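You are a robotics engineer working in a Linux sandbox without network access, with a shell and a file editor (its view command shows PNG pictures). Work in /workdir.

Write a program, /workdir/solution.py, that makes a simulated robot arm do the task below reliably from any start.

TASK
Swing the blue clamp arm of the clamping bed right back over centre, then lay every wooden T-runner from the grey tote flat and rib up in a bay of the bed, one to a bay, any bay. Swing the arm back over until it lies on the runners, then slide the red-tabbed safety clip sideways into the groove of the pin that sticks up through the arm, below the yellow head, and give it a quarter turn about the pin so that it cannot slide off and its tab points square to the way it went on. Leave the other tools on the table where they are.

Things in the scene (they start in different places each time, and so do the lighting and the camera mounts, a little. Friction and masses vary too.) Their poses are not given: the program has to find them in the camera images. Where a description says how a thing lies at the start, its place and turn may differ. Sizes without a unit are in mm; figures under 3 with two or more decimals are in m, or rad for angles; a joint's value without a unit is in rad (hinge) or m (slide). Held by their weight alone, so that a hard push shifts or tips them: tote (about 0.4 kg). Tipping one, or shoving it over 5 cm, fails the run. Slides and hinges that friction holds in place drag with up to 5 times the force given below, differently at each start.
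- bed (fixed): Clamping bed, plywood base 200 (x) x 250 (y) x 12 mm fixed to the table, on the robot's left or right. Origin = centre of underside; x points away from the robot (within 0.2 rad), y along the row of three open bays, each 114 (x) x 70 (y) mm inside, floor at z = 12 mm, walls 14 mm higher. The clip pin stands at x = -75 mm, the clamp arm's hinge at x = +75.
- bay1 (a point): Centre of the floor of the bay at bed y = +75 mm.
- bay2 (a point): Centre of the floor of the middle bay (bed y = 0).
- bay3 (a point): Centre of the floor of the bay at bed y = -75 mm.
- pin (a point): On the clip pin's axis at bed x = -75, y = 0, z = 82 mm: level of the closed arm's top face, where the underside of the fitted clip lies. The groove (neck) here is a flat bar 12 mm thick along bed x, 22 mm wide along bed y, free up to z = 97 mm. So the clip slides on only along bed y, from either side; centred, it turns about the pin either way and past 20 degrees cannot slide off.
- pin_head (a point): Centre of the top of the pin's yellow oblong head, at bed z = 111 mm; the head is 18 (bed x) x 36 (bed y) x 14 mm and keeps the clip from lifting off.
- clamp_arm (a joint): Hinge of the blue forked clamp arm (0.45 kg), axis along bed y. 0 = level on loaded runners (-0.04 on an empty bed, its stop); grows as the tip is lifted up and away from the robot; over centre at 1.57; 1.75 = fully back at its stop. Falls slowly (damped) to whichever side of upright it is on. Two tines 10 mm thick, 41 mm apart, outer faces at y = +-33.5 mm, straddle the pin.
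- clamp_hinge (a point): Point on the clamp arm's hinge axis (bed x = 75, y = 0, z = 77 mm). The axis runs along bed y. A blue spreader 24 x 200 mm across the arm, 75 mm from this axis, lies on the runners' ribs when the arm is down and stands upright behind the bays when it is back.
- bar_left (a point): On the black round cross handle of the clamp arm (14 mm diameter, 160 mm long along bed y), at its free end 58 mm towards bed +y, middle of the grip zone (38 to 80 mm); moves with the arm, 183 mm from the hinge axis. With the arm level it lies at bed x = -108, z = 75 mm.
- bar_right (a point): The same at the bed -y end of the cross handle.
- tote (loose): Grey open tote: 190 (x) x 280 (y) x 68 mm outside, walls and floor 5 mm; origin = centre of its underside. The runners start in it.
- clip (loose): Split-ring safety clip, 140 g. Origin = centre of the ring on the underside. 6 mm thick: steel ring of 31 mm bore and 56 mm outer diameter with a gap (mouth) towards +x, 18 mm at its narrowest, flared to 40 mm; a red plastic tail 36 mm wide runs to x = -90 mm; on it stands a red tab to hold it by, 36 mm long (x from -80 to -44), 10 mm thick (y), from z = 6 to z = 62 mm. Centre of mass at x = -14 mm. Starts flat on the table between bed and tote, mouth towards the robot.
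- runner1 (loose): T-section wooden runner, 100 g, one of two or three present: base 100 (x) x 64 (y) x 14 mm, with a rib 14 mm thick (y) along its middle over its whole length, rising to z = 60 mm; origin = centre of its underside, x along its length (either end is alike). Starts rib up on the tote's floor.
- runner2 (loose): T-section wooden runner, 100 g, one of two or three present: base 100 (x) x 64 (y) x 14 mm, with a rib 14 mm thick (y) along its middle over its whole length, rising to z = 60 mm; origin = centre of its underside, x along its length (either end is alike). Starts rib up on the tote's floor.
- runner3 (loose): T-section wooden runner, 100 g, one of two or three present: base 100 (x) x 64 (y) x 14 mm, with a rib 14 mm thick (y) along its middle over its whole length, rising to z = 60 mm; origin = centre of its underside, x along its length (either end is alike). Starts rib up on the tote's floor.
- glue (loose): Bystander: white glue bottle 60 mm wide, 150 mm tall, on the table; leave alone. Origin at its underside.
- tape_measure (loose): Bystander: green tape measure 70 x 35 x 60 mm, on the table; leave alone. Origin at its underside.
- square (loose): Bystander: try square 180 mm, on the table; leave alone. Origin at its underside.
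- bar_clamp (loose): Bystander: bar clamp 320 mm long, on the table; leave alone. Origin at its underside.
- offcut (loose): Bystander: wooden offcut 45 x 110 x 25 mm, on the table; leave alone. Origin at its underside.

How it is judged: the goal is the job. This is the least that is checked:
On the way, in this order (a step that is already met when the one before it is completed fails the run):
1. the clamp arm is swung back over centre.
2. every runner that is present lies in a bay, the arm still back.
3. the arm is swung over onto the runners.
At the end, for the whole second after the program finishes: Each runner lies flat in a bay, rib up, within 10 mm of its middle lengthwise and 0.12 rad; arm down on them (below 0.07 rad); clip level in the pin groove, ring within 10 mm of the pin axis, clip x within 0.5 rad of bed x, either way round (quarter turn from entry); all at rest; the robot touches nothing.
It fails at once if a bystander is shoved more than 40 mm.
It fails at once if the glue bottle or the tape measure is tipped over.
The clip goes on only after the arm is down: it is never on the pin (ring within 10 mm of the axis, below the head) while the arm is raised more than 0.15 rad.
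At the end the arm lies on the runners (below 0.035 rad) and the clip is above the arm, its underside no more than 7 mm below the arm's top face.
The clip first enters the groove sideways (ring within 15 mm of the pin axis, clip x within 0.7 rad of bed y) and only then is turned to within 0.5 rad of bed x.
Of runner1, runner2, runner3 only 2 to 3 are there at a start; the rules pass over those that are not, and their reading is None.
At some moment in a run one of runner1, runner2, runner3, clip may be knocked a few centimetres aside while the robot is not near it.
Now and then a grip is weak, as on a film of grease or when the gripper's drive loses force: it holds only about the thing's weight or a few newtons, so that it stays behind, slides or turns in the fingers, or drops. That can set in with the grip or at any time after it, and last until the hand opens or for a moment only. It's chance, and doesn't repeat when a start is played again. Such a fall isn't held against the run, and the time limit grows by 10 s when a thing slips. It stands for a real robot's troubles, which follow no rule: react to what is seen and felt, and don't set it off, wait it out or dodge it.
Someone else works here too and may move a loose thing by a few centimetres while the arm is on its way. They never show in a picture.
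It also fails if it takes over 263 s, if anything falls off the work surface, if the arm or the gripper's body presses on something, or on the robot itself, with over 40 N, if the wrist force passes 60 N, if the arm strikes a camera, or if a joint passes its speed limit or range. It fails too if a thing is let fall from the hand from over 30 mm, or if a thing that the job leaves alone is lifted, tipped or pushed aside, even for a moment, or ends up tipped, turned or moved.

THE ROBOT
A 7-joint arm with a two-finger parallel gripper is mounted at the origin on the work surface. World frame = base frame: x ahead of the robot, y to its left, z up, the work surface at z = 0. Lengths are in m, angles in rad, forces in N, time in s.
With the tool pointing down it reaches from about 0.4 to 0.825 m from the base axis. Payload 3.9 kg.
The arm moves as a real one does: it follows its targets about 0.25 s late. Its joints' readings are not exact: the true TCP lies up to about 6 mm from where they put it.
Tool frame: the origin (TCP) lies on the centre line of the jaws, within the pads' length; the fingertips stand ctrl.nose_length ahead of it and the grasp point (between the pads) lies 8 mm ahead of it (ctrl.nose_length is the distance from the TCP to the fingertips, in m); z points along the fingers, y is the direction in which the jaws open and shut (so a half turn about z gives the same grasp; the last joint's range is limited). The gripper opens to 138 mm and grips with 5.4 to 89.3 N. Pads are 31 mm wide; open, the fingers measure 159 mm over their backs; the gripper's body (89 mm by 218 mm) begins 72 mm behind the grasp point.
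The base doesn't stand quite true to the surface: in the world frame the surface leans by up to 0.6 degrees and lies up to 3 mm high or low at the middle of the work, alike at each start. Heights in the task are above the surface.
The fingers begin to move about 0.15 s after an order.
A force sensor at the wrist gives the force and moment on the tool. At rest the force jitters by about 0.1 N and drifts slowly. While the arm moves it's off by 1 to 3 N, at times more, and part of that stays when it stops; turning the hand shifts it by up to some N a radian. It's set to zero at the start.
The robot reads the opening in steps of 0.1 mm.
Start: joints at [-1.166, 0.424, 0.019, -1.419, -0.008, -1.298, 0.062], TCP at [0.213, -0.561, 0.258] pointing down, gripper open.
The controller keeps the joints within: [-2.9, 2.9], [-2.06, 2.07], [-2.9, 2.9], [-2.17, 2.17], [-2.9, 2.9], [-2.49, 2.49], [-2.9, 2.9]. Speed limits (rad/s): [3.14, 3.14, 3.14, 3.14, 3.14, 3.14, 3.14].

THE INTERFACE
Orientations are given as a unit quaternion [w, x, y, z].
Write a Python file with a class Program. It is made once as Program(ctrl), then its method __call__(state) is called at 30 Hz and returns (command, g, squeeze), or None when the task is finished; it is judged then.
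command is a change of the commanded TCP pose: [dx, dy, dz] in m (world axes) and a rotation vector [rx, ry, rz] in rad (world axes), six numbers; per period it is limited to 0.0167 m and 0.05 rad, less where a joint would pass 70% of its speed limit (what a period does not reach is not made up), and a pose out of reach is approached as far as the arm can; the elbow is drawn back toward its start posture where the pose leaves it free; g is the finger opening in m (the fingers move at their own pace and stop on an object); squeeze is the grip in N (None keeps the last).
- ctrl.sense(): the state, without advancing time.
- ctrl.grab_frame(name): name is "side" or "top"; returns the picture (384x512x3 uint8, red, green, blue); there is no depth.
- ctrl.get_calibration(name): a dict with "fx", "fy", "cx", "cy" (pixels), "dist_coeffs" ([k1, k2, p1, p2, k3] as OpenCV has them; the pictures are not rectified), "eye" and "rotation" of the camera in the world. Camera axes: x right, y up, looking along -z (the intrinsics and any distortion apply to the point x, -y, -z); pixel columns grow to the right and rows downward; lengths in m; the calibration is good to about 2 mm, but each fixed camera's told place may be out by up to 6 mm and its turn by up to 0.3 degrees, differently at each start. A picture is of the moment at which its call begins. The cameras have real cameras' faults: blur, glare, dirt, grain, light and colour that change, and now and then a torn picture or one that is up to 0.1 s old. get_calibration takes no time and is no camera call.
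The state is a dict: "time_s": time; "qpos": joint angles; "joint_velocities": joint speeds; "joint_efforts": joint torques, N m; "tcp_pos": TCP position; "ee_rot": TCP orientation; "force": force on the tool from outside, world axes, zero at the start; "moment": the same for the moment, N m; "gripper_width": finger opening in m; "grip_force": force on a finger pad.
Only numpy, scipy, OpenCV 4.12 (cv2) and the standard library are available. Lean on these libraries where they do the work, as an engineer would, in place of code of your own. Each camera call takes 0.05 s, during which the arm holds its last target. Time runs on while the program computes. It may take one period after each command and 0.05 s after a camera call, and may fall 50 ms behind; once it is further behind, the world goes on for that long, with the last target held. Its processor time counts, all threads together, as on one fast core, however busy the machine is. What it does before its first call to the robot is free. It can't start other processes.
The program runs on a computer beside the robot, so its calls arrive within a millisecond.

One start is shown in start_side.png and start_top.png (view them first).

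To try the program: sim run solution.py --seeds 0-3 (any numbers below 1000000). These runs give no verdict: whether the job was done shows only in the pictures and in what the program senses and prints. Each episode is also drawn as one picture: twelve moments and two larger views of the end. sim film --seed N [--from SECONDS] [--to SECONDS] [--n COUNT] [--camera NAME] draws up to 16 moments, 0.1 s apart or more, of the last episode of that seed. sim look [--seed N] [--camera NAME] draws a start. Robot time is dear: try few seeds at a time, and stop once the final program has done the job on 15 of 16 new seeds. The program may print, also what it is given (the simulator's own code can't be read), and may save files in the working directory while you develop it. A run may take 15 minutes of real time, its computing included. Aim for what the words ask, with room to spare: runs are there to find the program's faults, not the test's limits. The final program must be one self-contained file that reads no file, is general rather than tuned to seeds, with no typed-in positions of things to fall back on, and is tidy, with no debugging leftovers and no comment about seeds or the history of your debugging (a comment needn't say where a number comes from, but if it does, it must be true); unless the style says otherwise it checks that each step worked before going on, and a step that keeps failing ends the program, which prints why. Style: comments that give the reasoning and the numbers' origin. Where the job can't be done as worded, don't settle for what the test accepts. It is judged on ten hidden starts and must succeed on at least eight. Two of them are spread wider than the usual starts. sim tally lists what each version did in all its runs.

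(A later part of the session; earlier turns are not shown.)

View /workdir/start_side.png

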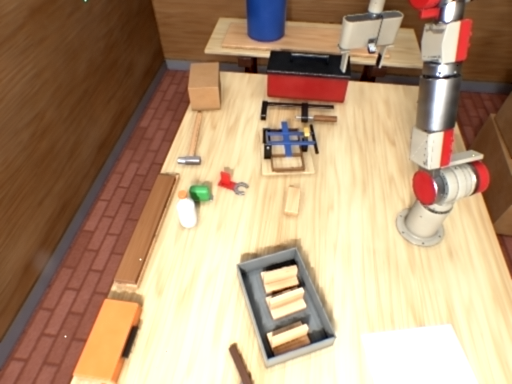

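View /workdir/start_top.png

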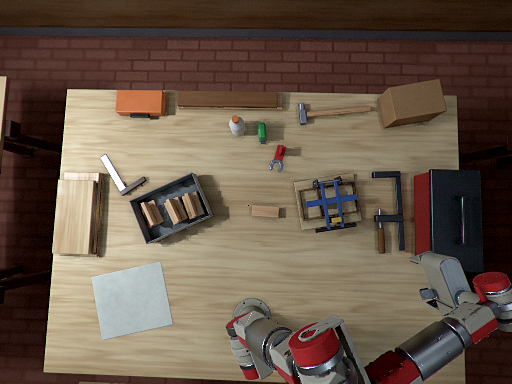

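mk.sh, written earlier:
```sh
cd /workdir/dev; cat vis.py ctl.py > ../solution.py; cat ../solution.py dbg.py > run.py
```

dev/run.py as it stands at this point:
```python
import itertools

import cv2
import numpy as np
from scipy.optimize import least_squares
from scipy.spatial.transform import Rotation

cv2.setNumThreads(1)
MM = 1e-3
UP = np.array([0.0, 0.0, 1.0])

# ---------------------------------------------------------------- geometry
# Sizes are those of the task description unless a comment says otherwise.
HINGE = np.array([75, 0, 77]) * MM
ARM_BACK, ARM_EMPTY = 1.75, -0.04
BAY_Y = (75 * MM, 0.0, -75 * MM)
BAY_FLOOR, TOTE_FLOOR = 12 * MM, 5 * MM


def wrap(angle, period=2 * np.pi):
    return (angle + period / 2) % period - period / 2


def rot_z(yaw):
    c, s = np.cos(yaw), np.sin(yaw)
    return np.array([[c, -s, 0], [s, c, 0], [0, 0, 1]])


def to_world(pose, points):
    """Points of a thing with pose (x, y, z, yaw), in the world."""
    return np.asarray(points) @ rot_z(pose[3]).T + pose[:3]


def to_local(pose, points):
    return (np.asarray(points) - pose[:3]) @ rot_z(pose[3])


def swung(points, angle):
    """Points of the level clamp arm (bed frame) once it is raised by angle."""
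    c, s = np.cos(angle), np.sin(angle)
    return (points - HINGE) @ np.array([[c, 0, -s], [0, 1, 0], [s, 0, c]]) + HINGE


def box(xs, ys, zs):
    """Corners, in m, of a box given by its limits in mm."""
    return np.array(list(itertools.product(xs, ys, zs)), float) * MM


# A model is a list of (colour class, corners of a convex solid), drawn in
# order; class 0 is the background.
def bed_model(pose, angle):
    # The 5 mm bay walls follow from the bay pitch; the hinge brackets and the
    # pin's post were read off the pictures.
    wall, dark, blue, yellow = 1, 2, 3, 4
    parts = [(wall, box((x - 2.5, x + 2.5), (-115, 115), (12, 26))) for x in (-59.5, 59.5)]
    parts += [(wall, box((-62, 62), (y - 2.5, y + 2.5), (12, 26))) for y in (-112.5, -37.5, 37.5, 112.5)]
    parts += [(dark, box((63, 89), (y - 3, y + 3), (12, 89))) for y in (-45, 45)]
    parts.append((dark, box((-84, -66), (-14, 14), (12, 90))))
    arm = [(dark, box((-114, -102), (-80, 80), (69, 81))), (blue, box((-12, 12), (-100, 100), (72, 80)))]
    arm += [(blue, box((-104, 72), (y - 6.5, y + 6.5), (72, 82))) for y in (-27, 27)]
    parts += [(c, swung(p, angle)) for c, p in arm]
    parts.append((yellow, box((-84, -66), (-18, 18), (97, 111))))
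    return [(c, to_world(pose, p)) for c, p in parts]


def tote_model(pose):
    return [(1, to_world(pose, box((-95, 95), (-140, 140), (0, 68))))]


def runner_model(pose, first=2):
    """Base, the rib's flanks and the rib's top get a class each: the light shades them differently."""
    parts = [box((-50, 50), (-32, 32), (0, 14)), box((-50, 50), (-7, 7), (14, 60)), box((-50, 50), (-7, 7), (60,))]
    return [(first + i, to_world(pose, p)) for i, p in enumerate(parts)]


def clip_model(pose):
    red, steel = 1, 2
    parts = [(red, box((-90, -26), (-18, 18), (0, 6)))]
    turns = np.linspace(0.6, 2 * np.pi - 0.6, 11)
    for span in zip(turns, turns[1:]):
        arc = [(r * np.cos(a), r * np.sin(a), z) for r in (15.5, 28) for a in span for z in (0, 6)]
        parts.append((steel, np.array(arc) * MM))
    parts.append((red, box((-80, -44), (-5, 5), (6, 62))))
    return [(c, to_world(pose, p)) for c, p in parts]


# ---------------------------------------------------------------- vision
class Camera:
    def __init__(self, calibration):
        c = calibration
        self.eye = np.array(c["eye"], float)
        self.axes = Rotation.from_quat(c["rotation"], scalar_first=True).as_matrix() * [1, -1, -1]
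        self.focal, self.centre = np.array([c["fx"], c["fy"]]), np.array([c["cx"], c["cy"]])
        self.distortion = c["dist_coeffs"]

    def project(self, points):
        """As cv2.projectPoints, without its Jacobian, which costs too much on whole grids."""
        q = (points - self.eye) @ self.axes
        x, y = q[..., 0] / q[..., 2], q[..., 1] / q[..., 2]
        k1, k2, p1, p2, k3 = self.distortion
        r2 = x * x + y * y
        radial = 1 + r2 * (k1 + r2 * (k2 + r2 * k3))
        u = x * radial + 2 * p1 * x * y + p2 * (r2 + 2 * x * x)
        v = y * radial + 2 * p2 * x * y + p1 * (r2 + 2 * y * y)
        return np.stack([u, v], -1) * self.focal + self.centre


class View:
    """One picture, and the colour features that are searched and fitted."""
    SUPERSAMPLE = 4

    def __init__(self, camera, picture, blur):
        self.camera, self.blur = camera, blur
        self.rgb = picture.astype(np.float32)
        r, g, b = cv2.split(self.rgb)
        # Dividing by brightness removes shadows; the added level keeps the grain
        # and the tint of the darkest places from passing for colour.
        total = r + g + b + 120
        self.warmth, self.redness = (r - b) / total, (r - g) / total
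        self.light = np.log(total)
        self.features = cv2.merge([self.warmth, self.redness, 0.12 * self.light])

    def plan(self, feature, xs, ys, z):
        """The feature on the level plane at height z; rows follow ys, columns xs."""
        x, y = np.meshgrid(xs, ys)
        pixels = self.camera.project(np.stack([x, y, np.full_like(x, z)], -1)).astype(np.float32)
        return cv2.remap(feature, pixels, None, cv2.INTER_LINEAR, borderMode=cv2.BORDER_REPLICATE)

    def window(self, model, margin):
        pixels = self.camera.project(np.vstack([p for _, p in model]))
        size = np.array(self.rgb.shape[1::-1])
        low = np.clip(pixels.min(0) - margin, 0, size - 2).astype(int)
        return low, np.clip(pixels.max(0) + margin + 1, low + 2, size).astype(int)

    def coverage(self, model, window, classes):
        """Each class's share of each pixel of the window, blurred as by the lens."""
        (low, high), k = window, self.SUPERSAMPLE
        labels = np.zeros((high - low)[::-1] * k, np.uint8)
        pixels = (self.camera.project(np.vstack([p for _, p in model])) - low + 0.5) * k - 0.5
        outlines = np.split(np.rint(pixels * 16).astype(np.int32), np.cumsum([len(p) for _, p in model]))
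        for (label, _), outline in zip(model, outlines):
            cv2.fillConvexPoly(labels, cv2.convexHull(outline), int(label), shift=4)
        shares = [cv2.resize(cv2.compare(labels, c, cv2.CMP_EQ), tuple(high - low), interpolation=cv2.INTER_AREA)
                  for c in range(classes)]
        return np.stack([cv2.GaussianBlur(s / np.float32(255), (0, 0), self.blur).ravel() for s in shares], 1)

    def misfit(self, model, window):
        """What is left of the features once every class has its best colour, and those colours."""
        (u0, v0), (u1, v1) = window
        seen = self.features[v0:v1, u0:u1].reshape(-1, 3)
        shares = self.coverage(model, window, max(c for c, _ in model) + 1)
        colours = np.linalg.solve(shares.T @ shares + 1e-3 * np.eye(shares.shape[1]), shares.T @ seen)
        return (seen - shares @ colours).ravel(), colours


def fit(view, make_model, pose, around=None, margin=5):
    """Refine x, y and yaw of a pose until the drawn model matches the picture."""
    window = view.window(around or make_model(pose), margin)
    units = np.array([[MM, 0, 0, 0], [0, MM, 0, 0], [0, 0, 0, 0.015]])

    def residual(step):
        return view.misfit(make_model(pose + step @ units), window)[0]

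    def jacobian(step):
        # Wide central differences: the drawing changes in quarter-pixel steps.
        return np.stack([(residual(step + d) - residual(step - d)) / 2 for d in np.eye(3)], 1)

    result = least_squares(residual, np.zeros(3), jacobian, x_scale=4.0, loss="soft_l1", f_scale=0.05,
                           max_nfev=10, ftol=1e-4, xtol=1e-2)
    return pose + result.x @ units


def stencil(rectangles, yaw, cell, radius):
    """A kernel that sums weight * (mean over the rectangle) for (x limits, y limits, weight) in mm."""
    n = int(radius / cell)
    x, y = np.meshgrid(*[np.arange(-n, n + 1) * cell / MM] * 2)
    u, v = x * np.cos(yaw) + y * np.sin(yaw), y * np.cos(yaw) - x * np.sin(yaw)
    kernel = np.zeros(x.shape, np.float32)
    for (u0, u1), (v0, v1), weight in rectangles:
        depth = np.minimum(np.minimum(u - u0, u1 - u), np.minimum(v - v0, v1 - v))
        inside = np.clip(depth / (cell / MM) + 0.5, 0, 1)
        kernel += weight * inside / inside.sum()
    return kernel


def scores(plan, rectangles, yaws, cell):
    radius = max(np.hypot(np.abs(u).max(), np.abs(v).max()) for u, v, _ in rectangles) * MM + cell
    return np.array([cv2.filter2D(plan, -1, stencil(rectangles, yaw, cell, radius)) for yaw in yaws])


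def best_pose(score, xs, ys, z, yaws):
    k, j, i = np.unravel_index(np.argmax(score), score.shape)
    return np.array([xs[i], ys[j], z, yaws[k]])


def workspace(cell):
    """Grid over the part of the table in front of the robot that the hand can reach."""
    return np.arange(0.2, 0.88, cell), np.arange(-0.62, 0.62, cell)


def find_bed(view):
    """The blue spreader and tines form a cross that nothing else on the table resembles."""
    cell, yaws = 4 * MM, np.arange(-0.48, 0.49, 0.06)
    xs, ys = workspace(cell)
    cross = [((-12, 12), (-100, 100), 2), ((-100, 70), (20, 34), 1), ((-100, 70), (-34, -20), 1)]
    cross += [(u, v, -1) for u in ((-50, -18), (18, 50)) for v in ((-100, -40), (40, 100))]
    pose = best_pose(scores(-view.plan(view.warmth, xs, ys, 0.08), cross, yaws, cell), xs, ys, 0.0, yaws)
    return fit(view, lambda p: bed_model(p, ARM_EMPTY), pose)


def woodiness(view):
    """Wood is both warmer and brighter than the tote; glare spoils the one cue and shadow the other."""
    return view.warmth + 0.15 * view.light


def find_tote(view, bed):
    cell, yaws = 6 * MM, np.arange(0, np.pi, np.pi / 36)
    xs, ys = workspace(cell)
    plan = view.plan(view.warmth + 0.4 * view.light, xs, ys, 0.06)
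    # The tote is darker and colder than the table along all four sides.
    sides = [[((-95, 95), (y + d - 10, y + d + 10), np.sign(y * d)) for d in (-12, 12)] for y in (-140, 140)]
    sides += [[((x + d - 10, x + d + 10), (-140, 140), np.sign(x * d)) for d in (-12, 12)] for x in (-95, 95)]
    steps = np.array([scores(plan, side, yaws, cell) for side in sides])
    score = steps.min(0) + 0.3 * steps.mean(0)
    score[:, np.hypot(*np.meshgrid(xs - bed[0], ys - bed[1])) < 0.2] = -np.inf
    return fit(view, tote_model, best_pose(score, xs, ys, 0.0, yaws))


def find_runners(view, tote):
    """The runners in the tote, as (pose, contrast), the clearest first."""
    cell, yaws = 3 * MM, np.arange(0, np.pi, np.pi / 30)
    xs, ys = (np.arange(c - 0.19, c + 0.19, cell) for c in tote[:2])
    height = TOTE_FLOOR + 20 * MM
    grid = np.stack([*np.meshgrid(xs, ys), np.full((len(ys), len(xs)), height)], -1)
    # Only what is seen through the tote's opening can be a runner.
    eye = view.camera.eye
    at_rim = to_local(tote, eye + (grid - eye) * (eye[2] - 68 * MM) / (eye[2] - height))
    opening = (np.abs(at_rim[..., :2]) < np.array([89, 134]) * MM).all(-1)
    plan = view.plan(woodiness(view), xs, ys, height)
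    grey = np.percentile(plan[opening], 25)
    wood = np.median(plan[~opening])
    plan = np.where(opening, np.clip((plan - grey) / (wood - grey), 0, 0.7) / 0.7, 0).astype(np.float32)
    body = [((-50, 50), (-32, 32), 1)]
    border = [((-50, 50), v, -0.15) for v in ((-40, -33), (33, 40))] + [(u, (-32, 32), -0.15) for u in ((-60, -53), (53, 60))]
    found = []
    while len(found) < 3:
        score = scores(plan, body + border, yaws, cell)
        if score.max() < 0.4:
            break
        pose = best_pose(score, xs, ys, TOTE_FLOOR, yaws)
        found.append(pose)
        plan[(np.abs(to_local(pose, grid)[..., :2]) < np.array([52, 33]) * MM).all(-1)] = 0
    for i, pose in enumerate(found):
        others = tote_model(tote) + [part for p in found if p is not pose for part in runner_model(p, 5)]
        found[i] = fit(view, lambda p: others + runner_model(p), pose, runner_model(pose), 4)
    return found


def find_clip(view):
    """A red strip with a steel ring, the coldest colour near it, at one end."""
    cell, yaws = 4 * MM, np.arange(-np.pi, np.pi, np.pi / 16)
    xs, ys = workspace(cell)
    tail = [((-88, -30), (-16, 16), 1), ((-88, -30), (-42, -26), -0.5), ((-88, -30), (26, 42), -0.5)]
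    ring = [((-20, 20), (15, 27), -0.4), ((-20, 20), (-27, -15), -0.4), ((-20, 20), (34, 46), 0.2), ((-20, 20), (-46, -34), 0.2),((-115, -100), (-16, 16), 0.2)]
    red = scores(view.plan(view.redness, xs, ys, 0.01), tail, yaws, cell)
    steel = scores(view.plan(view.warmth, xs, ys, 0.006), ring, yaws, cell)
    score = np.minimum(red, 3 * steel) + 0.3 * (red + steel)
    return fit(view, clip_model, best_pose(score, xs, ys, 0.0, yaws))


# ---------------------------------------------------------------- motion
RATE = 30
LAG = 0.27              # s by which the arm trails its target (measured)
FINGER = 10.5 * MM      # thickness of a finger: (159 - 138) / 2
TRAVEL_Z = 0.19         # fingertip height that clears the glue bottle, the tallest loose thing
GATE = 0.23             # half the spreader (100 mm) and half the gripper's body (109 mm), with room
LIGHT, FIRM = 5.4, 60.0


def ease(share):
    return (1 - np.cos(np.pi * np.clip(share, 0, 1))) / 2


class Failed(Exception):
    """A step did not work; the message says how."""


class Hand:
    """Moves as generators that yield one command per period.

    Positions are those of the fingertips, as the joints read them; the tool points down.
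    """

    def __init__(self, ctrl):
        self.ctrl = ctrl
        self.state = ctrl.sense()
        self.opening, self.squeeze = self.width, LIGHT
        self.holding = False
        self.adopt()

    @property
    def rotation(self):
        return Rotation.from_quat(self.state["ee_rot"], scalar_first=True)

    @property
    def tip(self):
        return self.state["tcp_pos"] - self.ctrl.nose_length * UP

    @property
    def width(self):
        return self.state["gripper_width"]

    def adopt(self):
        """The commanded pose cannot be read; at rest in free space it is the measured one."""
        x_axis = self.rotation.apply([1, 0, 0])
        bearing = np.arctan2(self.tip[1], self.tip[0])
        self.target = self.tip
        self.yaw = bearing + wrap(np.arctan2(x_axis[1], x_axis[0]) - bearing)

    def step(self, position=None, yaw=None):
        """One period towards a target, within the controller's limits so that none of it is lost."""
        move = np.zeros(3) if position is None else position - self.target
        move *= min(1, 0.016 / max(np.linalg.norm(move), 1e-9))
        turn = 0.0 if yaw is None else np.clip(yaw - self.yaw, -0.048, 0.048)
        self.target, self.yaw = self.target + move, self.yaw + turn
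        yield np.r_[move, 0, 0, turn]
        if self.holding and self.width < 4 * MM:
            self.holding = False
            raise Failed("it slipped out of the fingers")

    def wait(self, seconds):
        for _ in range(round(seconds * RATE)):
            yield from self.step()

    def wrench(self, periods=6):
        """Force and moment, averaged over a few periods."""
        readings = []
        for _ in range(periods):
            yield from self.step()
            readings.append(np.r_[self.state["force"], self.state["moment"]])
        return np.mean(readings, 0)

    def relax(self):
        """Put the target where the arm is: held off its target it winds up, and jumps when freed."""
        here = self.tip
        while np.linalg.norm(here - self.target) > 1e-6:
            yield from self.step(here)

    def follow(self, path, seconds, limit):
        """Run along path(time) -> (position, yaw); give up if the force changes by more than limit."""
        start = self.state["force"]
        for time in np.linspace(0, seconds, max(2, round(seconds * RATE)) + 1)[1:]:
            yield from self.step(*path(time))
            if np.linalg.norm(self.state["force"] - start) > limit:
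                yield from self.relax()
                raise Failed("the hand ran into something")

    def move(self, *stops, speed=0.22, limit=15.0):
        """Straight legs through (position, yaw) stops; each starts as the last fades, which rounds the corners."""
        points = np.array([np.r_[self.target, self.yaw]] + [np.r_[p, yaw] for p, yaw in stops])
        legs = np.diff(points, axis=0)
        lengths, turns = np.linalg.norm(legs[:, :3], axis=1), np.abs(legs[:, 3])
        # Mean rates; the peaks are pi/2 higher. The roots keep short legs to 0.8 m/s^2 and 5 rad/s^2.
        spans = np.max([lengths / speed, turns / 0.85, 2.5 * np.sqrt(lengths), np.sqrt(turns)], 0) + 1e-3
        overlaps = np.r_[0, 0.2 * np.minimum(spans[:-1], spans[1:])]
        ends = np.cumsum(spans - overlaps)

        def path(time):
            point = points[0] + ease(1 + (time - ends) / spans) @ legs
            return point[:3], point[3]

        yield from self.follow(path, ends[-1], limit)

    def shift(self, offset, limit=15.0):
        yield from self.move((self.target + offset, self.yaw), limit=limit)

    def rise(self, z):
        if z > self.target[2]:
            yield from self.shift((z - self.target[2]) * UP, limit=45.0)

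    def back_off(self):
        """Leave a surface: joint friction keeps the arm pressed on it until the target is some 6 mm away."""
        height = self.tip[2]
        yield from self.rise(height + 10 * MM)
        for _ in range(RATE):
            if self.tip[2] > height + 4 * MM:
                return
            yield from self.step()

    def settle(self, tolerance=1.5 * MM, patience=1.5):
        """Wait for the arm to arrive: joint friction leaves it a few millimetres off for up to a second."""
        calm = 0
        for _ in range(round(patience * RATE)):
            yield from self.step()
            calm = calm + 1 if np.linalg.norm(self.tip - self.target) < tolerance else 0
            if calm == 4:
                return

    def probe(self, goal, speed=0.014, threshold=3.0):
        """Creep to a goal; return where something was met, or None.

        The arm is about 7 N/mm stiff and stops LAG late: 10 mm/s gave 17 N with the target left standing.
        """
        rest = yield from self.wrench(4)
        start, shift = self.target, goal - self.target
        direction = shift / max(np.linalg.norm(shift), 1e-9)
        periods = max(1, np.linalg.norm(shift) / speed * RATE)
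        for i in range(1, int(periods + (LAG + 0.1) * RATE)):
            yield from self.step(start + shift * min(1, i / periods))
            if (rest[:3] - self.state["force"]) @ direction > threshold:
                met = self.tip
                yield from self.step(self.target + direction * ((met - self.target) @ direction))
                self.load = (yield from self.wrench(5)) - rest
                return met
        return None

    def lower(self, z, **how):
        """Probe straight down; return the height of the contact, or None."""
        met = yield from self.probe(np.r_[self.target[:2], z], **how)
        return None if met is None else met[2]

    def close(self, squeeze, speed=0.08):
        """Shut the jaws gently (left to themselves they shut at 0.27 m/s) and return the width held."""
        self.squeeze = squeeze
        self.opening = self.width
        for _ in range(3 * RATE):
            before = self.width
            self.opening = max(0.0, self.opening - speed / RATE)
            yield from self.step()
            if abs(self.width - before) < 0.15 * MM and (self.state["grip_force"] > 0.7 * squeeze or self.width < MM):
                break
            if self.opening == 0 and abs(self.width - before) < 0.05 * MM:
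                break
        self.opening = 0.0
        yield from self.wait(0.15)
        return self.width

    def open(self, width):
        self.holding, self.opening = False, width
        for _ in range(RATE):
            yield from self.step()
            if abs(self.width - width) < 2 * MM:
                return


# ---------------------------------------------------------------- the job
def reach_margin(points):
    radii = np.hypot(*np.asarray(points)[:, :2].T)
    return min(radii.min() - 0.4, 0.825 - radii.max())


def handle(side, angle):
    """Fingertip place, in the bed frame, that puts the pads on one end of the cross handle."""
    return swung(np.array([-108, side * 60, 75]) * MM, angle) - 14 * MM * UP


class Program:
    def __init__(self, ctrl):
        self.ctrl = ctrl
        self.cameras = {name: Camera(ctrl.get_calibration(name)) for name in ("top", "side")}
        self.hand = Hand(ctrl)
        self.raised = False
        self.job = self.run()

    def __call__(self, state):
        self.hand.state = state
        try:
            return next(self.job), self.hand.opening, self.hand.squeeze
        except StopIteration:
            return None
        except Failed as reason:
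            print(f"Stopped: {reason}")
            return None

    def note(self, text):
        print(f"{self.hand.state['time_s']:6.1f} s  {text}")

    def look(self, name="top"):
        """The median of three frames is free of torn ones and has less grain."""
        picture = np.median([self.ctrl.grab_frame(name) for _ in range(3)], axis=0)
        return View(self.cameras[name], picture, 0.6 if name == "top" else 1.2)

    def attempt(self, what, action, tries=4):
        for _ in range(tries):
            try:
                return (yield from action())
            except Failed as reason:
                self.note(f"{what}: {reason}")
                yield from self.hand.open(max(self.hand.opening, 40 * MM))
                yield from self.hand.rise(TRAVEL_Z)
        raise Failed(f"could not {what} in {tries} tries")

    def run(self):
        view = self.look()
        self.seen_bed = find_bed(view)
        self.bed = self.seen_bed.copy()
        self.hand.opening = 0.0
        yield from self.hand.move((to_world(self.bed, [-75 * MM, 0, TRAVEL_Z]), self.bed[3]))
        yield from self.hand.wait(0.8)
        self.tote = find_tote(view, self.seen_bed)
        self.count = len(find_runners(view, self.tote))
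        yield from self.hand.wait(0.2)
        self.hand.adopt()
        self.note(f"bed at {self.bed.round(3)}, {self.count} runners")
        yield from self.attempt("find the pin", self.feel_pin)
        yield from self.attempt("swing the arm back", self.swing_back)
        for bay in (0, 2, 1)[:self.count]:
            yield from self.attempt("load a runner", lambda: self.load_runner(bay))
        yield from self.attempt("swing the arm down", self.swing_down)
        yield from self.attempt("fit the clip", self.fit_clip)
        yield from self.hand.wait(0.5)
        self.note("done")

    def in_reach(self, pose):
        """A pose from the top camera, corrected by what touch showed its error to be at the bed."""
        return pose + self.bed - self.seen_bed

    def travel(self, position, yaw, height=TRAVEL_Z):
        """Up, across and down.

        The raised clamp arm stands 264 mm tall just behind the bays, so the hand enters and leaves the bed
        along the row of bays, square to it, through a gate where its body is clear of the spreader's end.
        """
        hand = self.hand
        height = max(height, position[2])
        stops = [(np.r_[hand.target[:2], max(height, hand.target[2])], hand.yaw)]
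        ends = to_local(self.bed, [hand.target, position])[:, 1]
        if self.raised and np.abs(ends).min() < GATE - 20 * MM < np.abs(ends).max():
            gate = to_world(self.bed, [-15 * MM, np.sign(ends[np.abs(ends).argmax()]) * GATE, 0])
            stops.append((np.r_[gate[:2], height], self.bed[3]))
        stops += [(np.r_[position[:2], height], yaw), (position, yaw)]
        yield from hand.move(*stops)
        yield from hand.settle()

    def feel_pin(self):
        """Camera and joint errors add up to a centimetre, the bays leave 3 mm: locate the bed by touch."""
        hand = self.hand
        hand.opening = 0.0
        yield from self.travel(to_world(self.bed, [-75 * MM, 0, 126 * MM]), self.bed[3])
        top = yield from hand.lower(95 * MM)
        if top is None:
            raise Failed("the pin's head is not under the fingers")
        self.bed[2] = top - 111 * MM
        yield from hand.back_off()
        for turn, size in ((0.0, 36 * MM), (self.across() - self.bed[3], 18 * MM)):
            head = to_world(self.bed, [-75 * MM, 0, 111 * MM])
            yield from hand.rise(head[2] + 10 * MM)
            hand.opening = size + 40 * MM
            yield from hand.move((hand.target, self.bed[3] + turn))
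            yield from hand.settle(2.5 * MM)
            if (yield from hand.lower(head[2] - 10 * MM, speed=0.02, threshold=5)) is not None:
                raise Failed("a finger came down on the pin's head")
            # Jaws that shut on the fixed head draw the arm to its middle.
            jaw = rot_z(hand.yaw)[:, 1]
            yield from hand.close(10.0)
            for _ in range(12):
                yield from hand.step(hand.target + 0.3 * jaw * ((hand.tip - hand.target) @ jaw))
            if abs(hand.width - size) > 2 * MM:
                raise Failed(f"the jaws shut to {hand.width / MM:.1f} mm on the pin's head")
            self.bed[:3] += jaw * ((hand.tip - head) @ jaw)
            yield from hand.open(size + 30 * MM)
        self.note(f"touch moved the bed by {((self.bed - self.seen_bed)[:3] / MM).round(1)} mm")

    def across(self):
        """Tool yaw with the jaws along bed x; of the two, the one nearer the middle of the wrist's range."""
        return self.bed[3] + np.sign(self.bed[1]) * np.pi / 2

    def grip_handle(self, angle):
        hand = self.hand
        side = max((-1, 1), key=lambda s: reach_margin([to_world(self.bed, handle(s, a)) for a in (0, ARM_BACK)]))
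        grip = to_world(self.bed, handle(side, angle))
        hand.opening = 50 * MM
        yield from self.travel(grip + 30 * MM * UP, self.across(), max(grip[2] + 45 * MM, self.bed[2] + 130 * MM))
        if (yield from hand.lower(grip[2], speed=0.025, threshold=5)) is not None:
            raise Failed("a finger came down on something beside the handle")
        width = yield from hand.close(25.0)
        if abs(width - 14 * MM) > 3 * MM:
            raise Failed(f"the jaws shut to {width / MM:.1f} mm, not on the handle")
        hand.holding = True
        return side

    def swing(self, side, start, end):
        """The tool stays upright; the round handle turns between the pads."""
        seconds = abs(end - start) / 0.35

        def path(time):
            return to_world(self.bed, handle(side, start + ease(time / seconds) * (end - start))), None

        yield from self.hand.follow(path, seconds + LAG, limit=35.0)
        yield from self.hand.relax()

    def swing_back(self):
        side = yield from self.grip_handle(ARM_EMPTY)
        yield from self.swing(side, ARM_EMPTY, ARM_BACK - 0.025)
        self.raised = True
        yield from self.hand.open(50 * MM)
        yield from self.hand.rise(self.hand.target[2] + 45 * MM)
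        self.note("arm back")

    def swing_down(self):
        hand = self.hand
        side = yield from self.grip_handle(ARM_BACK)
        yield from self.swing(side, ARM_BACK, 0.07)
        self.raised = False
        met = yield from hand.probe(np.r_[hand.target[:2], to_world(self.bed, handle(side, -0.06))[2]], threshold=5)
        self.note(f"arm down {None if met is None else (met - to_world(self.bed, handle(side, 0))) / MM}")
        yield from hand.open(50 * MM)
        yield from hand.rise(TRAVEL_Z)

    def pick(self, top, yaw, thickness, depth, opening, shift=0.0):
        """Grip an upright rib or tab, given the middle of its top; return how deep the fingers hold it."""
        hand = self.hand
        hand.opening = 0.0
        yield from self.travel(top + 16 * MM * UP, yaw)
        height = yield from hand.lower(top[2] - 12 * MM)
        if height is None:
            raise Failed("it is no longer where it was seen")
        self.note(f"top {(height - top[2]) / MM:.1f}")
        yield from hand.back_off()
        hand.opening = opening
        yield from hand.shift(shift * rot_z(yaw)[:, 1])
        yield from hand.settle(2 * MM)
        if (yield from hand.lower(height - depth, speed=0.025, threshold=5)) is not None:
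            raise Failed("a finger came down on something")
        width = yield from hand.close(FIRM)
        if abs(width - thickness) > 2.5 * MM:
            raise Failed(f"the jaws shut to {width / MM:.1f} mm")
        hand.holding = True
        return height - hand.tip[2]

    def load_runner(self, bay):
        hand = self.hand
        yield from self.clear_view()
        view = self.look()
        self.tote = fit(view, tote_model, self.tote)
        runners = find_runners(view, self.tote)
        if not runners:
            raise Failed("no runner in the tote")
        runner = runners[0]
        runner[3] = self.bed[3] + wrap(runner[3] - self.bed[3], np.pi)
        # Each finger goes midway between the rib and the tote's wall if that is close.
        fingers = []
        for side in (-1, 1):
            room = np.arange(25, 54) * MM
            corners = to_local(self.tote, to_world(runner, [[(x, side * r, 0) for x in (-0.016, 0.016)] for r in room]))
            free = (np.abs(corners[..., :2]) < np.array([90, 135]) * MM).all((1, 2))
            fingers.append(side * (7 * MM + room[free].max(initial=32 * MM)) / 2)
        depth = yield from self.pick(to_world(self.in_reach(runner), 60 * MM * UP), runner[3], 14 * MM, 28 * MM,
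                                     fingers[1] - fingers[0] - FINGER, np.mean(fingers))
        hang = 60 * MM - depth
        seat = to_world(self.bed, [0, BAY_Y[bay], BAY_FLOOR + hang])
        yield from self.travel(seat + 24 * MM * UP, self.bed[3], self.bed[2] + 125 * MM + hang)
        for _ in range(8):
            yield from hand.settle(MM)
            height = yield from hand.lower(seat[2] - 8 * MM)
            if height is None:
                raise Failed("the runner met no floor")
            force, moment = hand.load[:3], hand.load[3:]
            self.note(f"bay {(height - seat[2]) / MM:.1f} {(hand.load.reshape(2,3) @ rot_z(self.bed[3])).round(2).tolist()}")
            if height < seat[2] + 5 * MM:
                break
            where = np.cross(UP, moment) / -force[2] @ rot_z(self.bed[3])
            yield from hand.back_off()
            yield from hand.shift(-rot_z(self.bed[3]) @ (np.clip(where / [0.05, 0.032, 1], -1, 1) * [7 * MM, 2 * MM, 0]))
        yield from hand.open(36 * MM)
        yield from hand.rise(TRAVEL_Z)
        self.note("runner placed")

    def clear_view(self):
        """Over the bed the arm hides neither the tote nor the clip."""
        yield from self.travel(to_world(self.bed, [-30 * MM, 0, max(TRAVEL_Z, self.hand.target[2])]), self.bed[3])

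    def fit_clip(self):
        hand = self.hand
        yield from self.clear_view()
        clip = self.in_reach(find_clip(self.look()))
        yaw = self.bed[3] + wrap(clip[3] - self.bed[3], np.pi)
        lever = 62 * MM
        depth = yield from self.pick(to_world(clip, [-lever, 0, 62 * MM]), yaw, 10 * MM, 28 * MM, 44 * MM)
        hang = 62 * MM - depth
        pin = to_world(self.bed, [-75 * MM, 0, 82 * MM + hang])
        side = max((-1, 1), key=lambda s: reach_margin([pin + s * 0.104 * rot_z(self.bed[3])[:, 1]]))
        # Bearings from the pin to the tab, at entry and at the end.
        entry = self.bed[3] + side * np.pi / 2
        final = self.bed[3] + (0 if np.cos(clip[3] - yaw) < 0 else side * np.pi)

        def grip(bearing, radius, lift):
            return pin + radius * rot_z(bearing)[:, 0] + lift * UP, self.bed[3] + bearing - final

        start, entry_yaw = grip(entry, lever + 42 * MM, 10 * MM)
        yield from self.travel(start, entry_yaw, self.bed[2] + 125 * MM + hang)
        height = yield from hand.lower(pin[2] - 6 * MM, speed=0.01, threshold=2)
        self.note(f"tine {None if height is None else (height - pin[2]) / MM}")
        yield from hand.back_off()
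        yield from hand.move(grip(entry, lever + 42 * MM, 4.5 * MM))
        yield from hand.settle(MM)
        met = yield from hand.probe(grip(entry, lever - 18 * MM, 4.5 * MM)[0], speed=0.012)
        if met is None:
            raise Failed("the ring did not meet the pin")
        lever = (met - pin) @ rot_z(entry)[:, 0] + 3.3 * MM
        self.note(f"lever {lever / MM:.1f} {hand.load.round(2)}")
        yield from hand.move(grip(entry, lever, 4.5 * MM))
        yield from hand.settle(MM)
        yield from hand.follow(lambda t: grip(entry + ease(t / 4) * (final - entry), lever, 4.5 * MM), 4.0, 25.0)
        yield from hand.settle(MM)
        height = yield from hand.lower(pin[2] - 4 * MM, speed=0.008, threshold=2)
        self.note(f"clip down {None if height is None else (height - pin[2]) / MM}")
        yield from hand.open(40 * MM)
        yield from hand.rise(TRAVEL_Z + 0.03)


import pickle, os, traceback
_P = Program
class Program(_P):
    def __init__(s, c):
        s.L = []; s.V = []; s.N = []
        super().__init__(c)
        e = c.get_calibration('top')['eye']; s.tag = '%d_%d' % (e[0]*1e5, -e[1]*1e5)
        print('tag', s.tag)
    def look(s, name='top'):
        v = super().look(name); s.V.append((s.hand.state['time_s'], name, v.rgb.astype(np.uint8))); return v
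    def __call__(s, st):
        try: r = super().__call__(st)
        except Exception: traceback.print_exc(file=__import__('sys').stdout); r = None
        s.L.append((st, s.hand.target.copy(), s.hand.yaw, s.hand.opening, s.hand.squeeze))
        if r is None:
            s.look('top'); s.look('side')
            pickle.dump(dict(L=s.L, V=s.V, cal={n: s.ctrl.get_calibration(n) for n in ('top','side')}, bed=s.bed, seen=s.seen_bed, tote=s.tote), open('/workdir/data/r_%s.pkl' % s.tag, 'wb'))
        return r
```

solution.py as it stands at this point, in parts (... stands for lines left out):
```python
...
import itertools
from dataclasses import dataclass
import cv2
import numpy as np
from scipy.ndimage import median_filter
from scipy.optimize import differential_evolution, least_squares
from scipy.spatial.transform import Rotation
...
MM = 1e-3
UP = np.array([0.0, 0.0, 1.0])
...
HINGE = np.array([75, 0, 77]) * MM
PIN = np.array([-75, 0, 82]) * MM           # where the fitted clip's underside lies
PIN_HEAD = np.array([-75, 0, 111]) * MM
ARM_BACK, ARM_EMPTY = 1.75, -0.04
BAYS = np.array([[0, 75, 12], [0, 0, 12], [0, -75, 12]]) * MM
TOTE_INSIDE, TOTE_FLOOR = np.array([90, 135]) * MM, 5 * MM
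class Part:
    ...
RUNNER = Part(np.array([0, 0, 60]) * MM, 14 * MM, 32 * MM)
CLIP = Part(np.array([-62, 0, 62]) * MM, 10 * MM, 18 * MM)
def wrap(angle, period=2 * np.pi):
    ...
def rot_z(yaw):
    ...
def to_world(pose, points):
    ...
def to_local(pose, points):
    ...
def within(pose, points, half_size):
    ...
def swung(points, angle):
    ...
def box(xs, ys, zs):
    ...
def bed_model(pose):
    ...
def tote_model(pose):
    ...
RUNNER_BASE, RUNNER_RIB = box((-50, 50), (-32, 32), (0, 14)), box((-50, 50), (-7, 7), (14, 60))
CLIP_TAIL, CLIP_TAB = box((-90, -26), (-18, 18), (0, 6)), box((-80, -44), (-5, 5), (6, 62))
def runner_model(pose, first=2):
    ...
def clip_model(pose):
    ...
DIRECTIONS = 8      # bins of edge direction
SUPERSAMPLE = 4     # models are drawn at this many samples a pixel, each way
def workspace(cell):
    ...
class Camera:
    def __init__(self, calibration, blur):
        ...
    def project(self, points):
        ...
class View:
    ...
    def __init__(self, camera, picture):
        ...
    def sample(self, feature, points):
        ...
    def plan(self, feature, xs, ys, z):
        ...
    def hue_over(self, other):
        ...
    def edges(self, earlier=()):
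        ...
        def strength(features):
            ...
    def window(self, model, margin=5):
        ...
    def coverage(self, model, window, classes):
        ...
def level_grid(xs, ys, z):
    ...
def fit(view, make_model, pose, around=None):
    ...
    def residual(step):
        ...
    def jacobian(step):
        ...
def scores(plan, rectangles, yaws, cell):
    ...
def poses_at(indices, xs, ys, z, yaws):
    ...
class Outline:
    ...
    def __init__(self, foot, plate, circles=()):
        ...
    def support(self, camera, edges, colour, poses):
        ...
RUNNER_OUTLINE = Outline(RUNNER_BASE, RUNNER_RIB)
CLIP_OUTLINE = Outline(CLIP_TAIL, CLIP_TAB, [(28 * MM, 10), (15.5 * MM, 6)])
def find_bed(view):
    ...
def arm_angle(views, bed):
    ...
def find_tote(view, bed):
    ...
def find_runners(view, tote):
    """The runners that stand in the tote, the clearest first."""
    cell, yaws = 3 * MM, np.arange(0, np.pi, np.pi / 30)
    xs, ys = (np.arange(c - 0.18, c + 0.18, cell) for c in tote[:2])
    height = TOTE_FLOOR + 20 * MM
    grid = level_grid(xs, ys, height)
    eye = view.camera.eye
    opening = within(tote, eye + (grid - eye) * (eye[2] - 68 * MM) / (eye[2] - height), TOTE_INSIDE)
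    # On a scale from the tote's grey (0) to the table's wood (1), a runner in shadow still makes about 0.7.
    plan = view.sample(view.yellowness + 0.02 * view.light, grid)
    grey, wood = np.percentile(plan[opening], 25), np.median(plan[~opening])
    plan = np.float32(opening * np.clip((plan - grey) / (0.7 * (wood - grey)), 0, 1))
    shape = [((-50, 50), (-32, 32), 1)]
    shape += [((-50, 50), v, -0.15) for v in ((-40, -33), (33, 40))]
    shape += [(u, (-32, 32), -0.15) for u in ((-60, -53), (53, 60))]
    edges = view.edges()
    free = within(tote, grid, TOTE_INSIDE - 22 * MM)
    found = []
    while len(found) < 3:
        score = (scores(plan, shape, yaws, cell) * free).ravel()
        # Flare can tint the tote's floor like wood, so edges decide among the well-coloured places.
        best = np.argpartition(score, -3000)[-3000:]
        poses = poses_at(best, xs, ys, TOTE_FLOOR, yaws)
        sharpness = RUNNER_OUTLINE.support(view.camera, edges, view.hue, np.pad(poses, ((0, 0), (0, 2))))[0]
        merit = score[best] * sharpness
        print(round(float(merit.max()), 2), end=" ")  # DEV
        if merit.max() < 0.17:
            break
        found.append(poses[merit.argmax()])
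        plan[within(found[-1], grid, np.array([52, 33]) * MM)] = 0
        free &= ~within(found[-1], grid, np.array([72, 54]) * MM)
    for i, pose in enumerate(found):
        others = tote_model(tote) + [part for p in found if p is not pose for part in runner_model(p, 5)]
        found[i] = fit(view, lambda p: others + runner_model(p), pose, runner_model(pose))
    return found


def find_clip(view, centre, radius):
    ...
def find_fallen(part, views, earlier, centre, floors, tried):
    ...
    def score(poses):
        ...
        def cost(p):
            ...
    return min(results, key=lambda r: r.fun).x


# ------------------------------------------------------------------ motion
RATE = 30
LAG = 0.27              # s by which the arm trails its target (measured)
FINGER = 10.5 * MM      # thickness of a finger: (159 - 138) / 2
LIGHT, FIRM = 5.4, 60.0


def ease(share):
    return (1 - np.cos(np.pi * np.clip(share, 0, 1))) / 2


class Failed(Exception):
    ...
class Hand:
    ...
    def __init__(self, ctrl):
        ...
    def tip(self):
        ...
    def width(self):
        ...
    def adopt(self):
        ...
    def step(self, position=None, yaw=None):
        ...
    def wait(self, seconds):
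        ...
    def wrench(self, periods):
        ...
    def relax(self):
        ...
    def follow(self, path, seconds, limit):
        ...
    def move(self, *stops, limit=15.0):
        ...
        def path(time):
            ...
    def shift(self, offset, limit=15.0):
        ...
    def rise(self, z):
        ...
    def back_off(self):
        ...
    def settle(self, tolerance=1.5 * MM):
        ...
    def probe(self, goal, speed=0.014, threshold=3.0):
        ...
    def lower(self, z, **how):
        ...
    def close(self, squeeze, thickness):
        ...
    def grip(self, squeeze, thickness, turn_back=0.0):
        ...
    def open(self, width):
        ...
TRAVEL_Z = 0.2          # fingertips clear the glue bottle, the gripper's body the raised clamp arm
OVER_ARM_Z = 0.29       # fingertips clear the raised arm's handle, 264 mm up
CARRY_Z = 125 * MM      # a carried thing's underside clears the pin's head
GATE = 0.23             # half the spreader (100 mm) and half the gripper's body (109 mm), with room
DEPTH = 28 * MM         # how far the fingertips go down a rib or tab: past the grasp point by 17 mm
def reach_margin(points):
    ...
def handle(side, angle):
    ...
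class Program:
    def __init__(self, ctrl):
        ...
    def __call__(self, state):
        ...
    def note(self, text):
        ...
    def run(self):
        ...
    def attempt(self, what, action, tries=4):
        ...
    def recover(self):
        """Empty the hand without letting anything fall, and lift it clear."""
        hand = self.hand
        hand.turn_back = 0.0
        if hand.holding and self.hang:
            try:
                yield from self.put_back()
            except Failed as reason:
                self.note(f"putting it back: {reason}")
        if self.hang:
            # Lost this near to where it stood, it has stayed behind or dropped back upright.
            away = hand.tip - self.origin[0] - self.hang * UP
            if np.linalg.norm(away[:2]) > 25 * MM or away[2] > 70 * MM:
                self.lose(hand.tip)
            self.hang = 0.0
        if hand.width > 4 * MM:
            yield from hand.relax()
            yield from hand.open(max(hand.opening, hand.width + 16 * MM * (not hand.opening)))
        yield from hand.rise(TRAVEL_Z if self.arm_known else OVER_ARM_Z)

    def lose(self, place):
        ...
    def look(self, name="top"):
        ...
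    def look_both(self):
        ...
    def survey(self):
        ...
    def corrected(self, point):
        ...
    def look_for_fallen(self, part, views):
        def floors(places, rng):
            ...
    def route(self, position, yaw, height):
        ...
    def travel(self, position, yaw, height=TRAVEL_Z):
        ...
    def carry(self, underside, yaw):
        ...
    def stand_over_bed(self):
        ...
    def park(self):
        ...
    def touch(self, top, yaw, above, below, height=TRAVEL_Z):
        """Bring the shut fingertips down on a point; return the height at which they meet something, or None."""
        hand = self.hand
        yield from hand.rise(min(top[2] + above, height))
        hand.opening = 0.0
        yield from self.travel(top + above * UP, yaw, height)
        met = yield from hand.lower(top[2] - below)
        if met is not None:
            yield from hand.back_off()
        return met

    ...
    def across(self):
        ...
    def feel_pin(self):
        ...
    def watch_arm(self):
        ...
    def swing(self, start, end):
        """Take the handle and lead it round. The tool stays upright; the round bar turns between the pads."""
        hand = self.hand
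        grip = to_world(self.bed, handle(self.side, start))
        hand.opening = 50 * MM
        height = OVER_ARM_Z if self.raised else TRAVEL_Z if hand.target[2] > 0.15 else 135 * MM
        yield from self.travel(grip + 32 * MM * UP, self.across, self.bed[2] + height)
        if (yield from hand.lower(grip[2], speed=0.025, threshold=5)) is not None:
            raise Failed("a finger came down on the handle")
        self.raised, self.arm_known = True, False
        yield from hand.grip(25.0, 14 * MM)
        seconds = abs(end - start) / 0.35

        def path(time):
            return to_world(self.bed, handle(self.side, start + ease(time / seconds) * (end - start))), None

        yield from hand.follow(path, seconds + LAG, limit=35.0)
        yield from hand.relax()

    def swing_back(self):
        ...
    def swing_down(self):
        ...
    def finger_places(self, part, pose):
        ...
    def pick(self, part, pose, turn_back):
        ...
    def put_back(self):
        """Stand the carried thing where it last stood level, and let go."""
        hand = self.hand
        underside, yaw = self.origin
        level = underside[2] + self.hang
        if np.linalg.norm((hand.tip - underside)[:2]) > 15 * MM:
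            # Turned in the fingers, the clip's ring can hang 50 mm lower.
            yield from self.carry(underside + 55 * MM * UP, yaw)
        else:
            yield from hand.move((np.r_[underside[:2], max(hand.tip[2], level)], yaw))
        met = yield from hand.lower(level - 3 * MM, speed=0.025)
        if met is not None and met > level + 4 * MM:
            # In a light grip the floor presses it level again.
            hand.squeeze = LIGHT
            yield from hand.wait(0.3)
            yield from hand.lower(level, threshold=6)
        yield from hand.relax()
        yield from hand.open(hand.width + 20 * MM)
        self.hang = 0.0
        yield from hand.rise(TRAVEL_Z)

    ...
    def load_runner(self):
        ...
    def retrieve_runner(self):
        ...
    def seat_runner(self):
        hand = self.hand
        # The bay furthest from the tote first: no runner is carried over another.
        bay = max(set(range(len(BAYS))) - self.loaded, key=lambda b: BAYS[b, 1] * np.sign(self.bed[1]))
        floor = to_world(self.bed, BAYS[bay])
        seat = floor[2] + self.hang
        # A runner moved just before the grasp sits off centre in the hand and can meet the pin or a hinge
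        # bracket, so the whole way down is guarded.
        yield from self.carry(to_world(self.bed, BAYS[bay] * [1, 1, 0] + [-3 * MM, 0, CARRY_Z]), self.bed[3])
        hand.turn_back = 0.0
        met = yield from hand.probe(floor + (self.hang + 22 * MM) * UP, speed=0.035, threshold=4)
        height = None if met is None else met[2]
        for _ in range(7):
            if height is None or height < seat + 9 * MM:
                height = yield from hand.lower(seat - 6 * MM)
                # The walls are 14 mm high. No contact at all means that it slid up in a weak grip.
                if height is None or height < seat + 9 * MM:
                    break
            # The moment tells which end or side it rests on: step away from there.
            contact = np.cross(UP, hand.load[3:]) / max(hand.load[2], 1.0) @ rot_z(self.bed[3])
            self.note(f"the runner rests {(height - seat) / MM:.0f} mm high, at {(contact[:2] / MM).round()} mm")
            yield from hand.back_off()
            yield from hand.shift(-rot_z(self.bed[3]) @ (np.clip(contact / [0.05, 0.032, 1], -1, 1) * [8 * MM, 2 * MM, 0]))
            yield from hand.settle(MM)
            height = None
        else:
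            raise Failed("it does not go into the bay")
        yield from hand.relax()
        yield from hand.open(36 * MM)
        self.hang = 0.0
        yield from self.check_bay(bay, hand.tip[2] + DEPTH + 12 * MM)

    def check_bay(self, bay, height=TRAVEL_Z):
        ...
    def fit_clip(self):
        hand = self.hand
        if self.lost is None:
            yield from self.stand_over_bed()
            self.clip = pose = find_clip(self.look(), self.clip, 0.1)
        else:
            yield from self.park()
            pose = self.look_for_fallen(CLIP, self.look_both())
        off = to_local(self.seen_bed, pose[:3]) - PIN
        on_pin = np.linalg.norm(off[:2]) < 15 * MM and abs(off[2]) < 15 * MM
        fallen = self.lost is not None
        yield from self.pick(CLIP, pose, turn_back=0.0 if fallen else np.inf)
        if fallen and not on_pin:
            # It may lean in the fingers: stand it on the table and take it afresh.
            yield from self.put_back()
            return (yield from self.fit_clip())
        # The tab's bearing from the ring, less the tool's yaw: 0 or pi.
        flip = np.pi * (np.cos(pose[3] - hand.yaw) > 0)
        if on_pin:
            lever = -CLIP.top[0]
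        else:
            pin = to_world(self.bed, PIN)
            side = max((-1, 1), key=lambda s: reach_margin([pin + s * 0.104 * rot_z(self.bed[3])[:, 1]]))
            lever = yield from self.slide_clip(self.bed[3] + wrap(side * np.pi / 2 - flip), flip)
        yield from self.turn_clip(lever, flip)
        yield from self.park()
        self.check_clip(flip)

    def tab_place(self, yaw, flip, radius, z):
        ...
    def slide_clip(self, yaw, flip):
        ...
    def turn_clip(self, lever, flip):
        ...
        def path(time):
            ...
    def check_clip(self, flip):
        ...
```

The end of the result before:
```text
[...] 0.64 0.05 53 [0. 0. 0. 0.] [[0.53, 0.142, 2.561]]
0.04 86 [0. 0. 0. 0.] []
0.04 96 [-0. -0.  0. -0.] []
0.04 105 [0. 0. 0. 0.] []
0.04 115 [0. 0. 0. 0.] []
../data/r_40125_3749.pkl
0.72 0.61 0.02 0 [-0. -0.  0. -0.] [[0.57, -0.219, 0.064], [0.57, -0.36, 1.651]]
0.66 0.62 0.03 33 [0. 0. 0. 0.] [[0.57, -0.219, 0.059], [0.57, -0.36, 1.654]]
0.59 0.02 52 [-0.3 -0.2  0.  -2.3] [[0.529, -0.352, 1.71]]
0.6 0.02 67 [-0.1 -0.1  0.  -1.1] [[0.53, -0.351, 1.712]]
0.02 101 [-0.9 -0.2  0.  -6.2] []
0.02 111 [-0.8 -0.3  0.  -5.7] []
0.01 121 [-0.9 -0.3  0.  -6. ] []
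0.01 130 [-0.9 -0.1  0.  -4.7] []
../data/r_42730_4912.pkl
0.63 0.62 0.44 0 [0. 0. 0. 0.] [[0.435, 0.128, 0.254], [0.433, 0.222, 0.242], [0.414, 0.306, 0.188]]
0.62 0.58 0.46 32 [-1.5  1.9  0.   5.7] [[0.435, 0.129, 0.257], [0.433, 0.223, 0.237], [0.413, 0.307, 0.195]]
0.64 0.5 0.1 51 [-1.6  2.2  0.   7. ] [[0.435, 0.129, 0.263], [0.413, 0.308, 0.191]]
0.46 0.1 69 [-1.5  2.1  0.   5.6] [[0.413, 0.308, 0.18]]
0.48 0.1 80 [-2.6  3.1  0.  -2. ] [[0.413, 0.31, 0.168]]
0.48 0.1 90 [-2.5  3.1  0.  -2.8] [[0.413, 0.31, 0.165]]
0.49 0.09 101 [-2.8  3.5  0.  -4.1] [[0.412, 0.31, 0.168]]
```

```bash
cd /workdir; cat > dev/ed.py <<'E'
class Ed:
    def __enter__(s): s.s=open('/workdir/solution.py').read(); return s
    def __call__(s,a,b):
        assert s.s.count(a)==1,(a,s.s.count(a)); s.s=s.s.replace(a,b)
    def __exit__(s,t,*a):
        if t is None: open('/workdir/solution.py','w').write(s.s)
E
cd dev; python3 - <<'E'
from ed import Ed
with Ed() as rep:
    rep("        if merit.max() < 0.17:","        # Runners scored 0.44 or more in the trial pictures, anything else 0.13 or less.\n        if merit.max() < 0.26:")
    rep('''        if np.linalg.norm((hand.tip - underside)[:2]) > 15 * MM:''','''        yield from hand.wait(2 * LAG)
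        if np.linalg.norm((hand.tip - underside)[:2]) > 15 * MM:''')
    rep("max(hand.tip[2], level)], yaw))","hand.target[2]], yaw))")
    rep('''            contact = np.cross(UP, hand.load[3:]) / max(hand.load[2], 1.0) @ rot_z(self.bed[3])
''','''            force, moment = hand.load[:3], hand.load[3:]
            moment = moment + np.cross((SENSOR + self.hang) * UP, force)
            contact = np.cross(UP, moment) / max(force[2], 1.0) @ rot_z(self.bed[3])
''')
    rep("LIGHT, FIRM =","SENSOR = 0.225          # from the force sensor to the fingertips (moment over force, pushed sideways)\nLIGHT, FIRM =")
    rep('''        height = OVER_ARM_Z if self.raised else TRAVEL_Z if hand.target[2] > 0.15 else 135 * MM
''','''        height = OVER_ARM_Z if self.raised else PIN_HEAD[2] + 25 * MM
''')
    rep('''        yield from hand.rise(min(top[2] + above, height))
        hand.opening = 0.0
''','''        if hand.opening and hand.target[2] < height:
            # Open fingers may still straddle something.
            yield from hand.rise(height)
            yield from hand.settle(4 * MM)
        hand.opening = 0.0
''')
    rep('''        if hand.width > 4 * MM:
            yield from hand.relax()
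            yield from hand.open(max(hand.opening, hand.width + 16 * MM * (not hand.opening)))
''','''        if hand.width > 4 * MM and not hand.opening:
            yield from hand.relax()
            yield from hand.open(hand.width + 16 * MM)
''')
    rep("self.clip, 0.1)","self.clip, 0.12)")
E
sh mk.sh; cd ..; time sim run dev/run.py --seeds 0,1,3,4
```

```text
seed 0: ran (143.43 s, 6.08 s of it while the program computed)
  peaks (forces smoothed over 0.04 s; joint_speed as a share of its limit): {'wrist_N': 22.22, 'joint_speed': 0.4}; upsets: ['runner2 knocked at 46.9 s']
  printed:
    tag 40125_3749
      21.2 s  bed at [ 0.53   0.177 -0.001 -0.196], [-3.6 -4.1 -1.4] mm from where it was seen
      32.1 s  arm back
    0.65 0.63 0.03   58.1 s  bay 1: rib +0.3 mm
    0.59 0.02   83.9 s  bay 2: rib -0.2 mm
    0.01  103.7 s  arm down, at -0.002 rad
     122.7 s  clip on the tine -0.1 mm
     129.1 s  ring against the neck, 61.6 mm from the grip
     141.6 s  100% of the locked clip's tail shows red
     141.6 s  done
seed 1: ran (182.98 s, 6.3 s of it while the program computed)
  peaks (forces smoothed over 0.04 s; joint_speed as a share of its limit): {'wrist_N': 19.24, 'joint_speed': 0.48}; upsets: ['runner2 knocked at 58.5 s']
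  printed:
    tag 40066_1666
      19.5 s  bed at [ 0.544 -0.257 -0.005  0.179], [-0.2 -7.9 -5.5] mm from where it was seen
      30.5 s  arm back
    0.66 0.65 0.05   57.4 s  bay 3: rib -0.8 mm
    0.64 0.05   69.4 s  trying to load a runner: the grip went weak
    0.65 0.05   97.1 s  bay 2: rib -0.0 mm
    0.05  117.0 s  arm down, at -0.009 rad
     135.1 s  trying to fit the clip: it does not come down level on the arm: it sits askew in the fingers
     163.5 s  clip on the tine -0.8 mm
     170.1 s  ring against the neck, 64.7 mm from the grip
     181.1 s  100% of the locked clip's tail shows red
     181.1 s  done
seed 3: ran (161.93 s, 5.68 s of it while the program computed)
  peaks (forces smoothed over 0.04 s; joint_speed as a share of its limit): {'wrist_N': 21.34, 'joint_speed': 0.4}; upsets: ['clip knocked at 32.2 s', 'clip was moved 25 mm at 35.7 s']
  printed:
    tag 42730_4912
      18.8 s  bed at [ 0.52  -0.246 -0.005  0.029], [-3.3  3.8 -5.3] mm from where it was seen
      29.8 s  arm back
    0.62 0.59 0.45   55.8 s  bay 3: rib -0.8 mm
    0.6 0.47 0.1   80.4 s  bay 2: rib +0.0 mm
    0.46 0.1  104.7 s  bay 1: rib +0.8 mm
     122.7 s  arm down, at -0.008 rad
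     142.5 s  clip on the tine -0.8 mm
     149.0 s  ring against the neck, 66.0 mm from the grip
     160.1 s  100% of the locked clip's tail shows red
     160.1 s  done
seed 4: ran (189.2 s, 5.33 s of it while the program computed)
  peaks (forces smoothed over 0.04 s; joint_speed as a share of its limit): {'wrist_N': 15.7, 'joint_speed': 0.45}
  printed:
    tag 41729_4604
      21.3 s  bed at [ 0.52   0.33  -0.001 -0.17 ], [ 0.3 -4.8 -0.5] mm from where it was seen
      32.2 s  arm back
    0.68 0.66 0.61   59.5 s  bay 1: rib +0.3 mm
    0.65 0.61 0.02   85.6 s  bay 2: rib -0.1 mm
    0.62 0.02   99.0 s  trying to load a runner: the grip went weak
    0.61 0.01  129.4 s  bay 3: rib -0.5 mm
     147.2 s  arm down, at -0.006 rad
     168.0 s  clip on the tine -0.2 mm
     174.3 s  ring against the neck, 64.1 mm from the grip
     187.3 s  100% of the locked clip's tail shows red
     187.3 s  done
seed 0 drawn, picture: /workdir/pics/film_30_0.png
seed 1 drawn, picture: /workdir/pics/film_30_1.png
seed 3 drawn, picture: /workdir/pics/film_30_3.png
seed 4 drawn, picture: /workdir/pics/film_30_4.png
4 run

real	4m50.149s
user	0m0.039s
sys	0m0.023s
```

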